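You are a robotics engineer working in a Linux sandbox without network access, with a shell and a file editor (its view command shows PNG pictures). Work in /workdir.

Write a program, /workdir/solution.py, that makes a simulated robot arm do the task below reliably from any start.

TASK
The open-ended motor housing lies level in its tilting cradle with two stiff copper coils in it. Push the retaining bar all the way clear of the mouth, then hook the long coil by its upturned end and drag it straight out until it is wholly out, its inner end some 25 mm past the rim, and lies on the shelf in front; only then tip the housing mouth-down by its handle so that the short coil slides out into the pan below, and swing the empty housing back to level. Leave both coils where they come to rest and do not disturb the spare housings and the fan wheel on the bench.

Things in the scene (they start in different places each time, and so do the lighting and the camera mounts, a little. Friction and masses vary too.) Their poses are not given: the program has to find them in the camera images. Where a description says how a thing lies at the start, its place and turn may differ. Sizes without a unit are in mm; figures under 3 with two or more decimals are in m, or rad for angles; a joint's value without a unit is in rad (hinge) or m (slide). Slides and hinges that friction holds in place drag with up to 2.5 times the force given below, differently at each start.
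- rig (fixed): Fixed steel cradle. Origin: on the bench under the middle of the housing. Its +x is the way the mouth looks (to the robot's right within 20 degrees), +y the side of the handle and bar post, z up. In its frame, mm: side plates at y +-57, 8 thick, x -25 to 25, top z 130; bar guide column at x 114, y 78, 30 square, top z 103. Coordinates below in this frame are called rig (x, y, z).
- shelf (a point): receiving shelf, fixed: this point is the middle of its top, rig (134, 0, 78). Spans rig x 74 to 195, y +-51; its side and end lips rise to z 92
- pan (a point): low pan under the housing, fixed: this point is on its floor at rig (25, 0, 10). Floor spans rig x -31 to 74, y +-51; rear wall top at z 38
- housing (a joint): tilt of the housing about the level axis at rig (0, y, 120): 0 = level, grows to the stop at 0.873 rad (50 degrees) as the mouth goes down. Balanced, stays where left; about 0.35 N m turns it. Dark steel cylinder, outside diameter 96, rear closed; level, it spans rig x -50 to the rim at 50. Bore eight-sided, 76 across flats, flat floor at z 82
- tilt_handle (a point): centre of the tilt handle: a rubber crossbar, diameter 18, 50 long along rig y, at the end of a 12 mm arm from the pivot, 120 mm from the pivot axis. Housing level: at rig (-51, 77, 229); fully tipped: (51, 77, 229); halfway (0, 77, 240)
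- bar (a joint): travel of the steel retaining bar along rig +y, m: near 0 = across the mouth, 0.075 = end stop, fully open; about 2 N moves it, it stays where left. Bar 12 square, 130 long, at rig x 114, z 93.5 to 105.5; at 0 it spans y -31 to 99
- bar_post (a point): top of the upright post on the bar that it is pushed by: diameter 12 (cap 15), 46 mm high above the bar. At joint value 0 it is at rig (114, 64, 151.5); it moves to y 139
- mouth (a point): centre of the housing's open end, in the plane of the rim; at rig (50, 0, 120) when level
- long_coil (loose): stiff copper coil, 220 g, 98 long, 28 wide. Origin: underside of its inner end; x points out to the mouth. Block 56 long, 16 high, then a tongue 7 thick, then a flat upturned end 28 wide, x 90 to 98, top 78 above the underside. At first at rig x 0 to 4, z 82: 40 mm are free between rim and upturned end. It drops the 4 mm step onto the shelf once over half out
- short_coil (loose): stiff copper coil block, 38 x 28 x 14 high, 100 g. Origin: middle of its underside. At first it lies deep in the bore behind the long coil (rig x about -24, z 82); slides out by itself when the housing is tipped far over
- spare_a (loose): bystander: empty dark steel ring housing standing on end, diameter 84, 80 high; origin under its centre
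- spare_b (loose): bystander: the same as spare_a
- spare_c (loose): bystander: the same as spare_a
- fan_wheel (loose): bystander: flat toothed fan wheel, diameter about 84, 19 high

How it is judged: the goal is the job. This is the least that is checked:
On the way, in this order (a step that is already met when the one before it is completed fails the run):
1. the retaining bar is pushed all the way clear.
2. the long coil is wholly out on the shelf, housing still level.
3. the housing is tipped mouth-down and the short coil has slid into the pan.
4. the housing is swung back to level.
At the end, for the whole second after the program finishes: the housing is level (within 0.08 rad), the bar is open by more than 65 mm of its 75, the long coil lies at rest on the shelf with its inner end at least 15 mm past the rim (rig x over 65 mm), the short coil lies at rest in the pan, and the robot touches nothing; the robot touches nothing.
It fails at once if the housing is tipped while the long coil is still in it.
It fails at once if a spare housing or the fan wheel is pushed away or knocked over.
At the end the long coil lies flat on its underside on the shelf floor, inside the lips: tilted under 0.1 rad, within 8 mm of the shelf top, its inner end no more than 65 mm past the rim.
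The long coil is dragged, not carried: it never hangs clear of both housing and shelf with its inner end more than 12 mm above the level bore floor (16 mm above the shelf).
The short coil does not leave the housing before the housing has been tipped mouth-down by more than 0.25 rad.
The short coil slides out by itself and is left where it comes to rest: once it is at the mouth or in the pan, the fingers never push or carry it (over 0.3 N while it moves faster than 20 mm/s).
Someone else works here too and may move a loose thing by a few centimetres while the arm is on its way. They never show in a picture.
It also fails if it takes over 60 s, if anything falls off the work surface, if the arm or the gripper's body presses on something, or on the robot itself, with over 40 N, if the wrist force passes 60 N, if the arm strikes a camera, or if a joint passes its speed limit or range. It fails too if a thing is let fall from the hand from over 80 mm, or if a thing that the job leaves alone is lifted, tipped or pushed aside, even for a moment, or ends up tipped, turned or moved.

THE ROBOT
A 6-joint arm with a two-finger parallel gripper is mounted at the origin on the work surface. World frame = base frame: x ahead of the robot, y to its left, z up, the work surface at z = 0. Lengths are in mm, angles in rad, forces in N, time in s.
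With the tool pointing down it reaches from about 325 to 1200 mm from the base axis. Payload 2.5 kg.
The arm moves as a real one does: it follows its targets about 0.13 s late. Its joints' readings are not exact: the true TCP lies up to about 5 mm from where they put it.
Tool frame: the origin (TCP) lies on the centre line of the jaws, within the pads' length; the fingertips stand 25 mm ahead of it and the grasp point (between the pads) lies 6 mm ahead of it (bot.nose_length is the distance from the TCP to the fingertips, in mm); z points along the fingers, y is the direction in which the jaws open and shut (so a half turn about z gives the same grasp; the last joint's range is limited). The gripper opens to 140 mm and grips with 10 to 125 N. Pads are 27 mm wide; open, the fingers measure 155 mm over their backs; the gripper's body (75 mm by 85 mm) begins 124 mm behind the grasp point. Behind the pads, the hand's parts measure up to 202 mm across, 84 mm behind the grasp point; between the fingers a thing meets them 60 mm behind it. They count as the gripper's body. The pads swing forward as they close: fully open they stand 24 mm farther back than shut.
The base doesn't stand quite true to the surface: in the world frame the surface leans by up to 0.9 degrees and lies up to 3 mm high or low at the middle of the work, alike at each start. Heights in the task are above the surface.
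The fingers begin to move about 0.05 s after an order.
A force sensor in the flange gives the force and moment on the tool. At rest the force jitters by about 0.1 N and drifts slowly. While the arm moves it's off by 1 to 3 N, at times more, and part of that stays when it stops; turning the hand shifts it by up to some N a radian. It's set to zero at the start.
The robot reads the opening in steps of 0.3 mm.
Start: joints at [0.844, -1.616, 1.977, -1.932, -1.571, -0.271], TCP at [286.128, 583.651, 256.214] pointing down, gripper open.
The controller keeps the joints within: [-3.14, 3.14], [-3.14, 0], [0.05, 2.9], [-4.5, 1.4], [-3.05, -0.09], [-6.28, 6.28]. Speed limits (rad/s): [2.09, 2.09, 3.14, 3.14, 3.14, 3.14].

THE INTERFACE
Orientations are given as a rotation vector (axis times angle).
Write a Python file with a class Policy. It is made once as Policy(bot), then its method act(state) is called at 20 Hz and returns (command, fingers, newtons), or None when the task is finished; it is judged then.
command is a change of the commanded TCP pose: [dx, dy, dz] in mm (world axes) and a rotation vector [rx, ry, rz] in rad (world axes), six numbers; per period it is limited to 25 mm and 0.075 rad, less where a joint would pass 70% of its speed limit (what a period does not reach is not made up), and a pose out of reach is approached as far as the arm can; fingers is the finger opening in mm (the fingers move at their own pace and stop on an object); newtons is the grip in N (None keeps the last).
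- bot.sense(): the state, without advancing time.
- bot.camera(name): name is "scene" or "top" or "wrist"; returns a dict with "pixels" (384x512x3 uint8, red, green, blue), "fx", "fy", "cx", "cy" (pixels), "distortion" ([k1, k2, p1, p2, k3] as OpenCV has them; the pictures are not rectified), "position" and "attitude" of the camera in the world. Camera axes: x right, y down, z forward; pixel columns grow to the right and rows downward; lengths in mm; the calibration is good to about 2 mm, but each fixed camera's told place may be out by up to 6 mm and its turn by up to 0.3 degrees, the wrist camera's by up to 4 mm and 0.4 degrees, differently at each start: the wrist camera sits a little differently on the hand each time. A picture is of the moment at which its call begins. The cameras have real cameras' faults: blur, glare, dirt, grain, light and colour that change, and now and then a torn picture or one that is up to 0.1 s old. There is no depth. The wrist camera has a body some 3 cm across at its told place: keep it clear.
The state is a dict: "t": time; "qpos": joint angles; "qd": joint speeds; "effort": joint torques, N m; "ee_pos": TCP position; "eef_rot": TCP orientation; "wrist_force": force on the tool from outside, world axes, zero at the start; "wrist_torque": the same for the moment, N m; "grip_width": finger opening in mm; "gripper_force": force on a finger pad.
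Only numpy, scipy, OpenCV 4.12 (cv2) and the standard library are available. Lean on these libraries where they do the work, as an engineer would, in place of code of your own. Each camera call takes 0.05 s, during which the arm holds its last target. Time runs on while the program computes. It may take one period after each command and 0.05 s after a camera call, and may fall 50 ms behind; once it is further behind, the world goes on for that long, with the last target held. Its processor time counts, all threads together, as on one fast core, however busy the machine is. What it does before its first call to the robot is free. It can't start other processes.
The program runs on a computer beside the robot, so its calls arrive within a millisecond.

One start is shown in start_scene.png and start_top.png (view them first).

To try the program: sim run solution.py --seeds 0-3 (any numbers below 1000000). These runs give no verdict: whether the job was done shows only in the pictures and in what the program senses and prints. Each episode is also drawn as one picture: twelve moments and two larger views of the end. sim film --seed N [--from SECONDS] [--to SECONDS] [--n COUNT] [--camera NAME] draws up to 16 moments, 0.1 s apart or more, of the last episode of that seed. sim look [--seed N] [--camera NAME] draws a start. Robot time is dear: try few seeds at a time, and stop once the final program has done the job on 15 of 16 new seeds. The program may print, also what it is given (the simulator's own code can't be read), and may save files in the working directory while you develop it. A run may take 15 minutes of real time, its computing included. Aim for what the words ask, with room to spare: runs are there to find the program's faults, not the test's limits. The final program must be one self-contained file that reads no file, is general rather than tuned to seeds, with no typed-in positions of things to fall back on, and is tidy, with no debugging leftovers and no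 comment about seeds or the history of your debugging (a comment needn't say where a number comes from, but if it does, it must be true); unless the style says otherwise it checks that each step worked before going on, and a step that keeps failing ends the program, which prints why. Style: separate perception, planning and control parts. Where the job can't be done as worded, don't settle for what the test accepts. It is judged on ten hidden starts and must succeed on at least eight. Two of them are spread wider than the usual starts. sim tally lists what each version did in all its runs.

View /workdir/start_scene.png

View /workdir/start_top.png

```bash
cd /workdir; ls -la; sim --help; nproc; python3 -V; python3 -c "import matplotlib, PIL"
```

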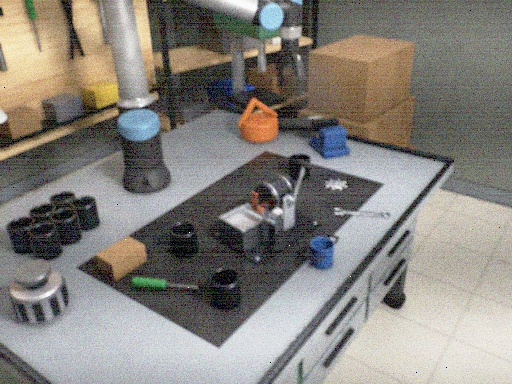

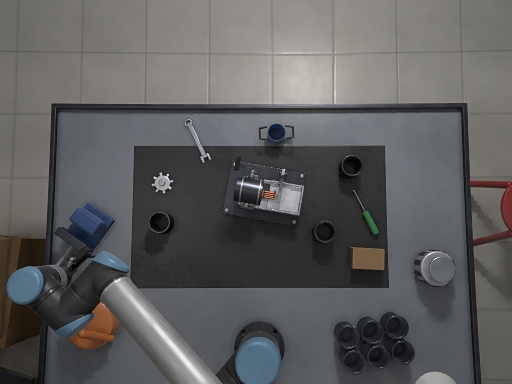

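```text
total 660
drwxr-xr-x  3 agent agent   4096 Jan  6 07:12 .
drwxr-xr-x 23 root  root    4096 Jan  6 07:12 ..
drwxr-xr-x  2 agent agent   4096 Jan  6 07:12 pics
-rw-r--r--  1 agent agent 460647 Jan  1  1970 start_scene.png
-rw-r--r--  1 agent agent 198925 Jan  1  1970 start_top.png
usage: sim [-h] {run,look,film,tally} ...

positional arguments:
  {run,look,film,tally}

options:
  -h, --help            show this help message and exit
4
Python 3.13.15
Traceback (most recent call last):
  File "<string>", line 1, in <module>
    import matplotlib, PIL
ModuleNotFoundError: No module named 'matplotlib'
```

```bash
cd /workdir; sim run --help; sim look --help; sim film --help; ls pics; sim tally; python3 -c "
import cv2
a=cv2.imread('start_top.png');print(a.shape)
cv2.imwrite('pics/z.png',cv2.resize(a[140:240,205:325],None,fx=8,fy=8,interpolation=cv2.INTER_CUBIC))"
```

View /workdir/pics/z.png

```text
usage: sim run [-h] [--seeds SEEDS] [--film] program

positional arguments:
  program

options:
  -h, --help     show this help message and exit
  --seeds SEEDS
  --film
usage: sim look [-h] [--seed SEED] [--camera CAMERA]

options:
  -h, --help       show this help message and exit
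  --seed SEED
  --camera CAMERA
usage: sim film [-h] [--seed SEED] [--from START] [--to STOP] [--n N]
                [--camera CAMERA]

options:
  -h, --help       show this help message and exit
  --seed SEED
  --from START
  --to STOP
  --n N
  --camera CAMERA
no runs yet
(384, 512, 3)
```

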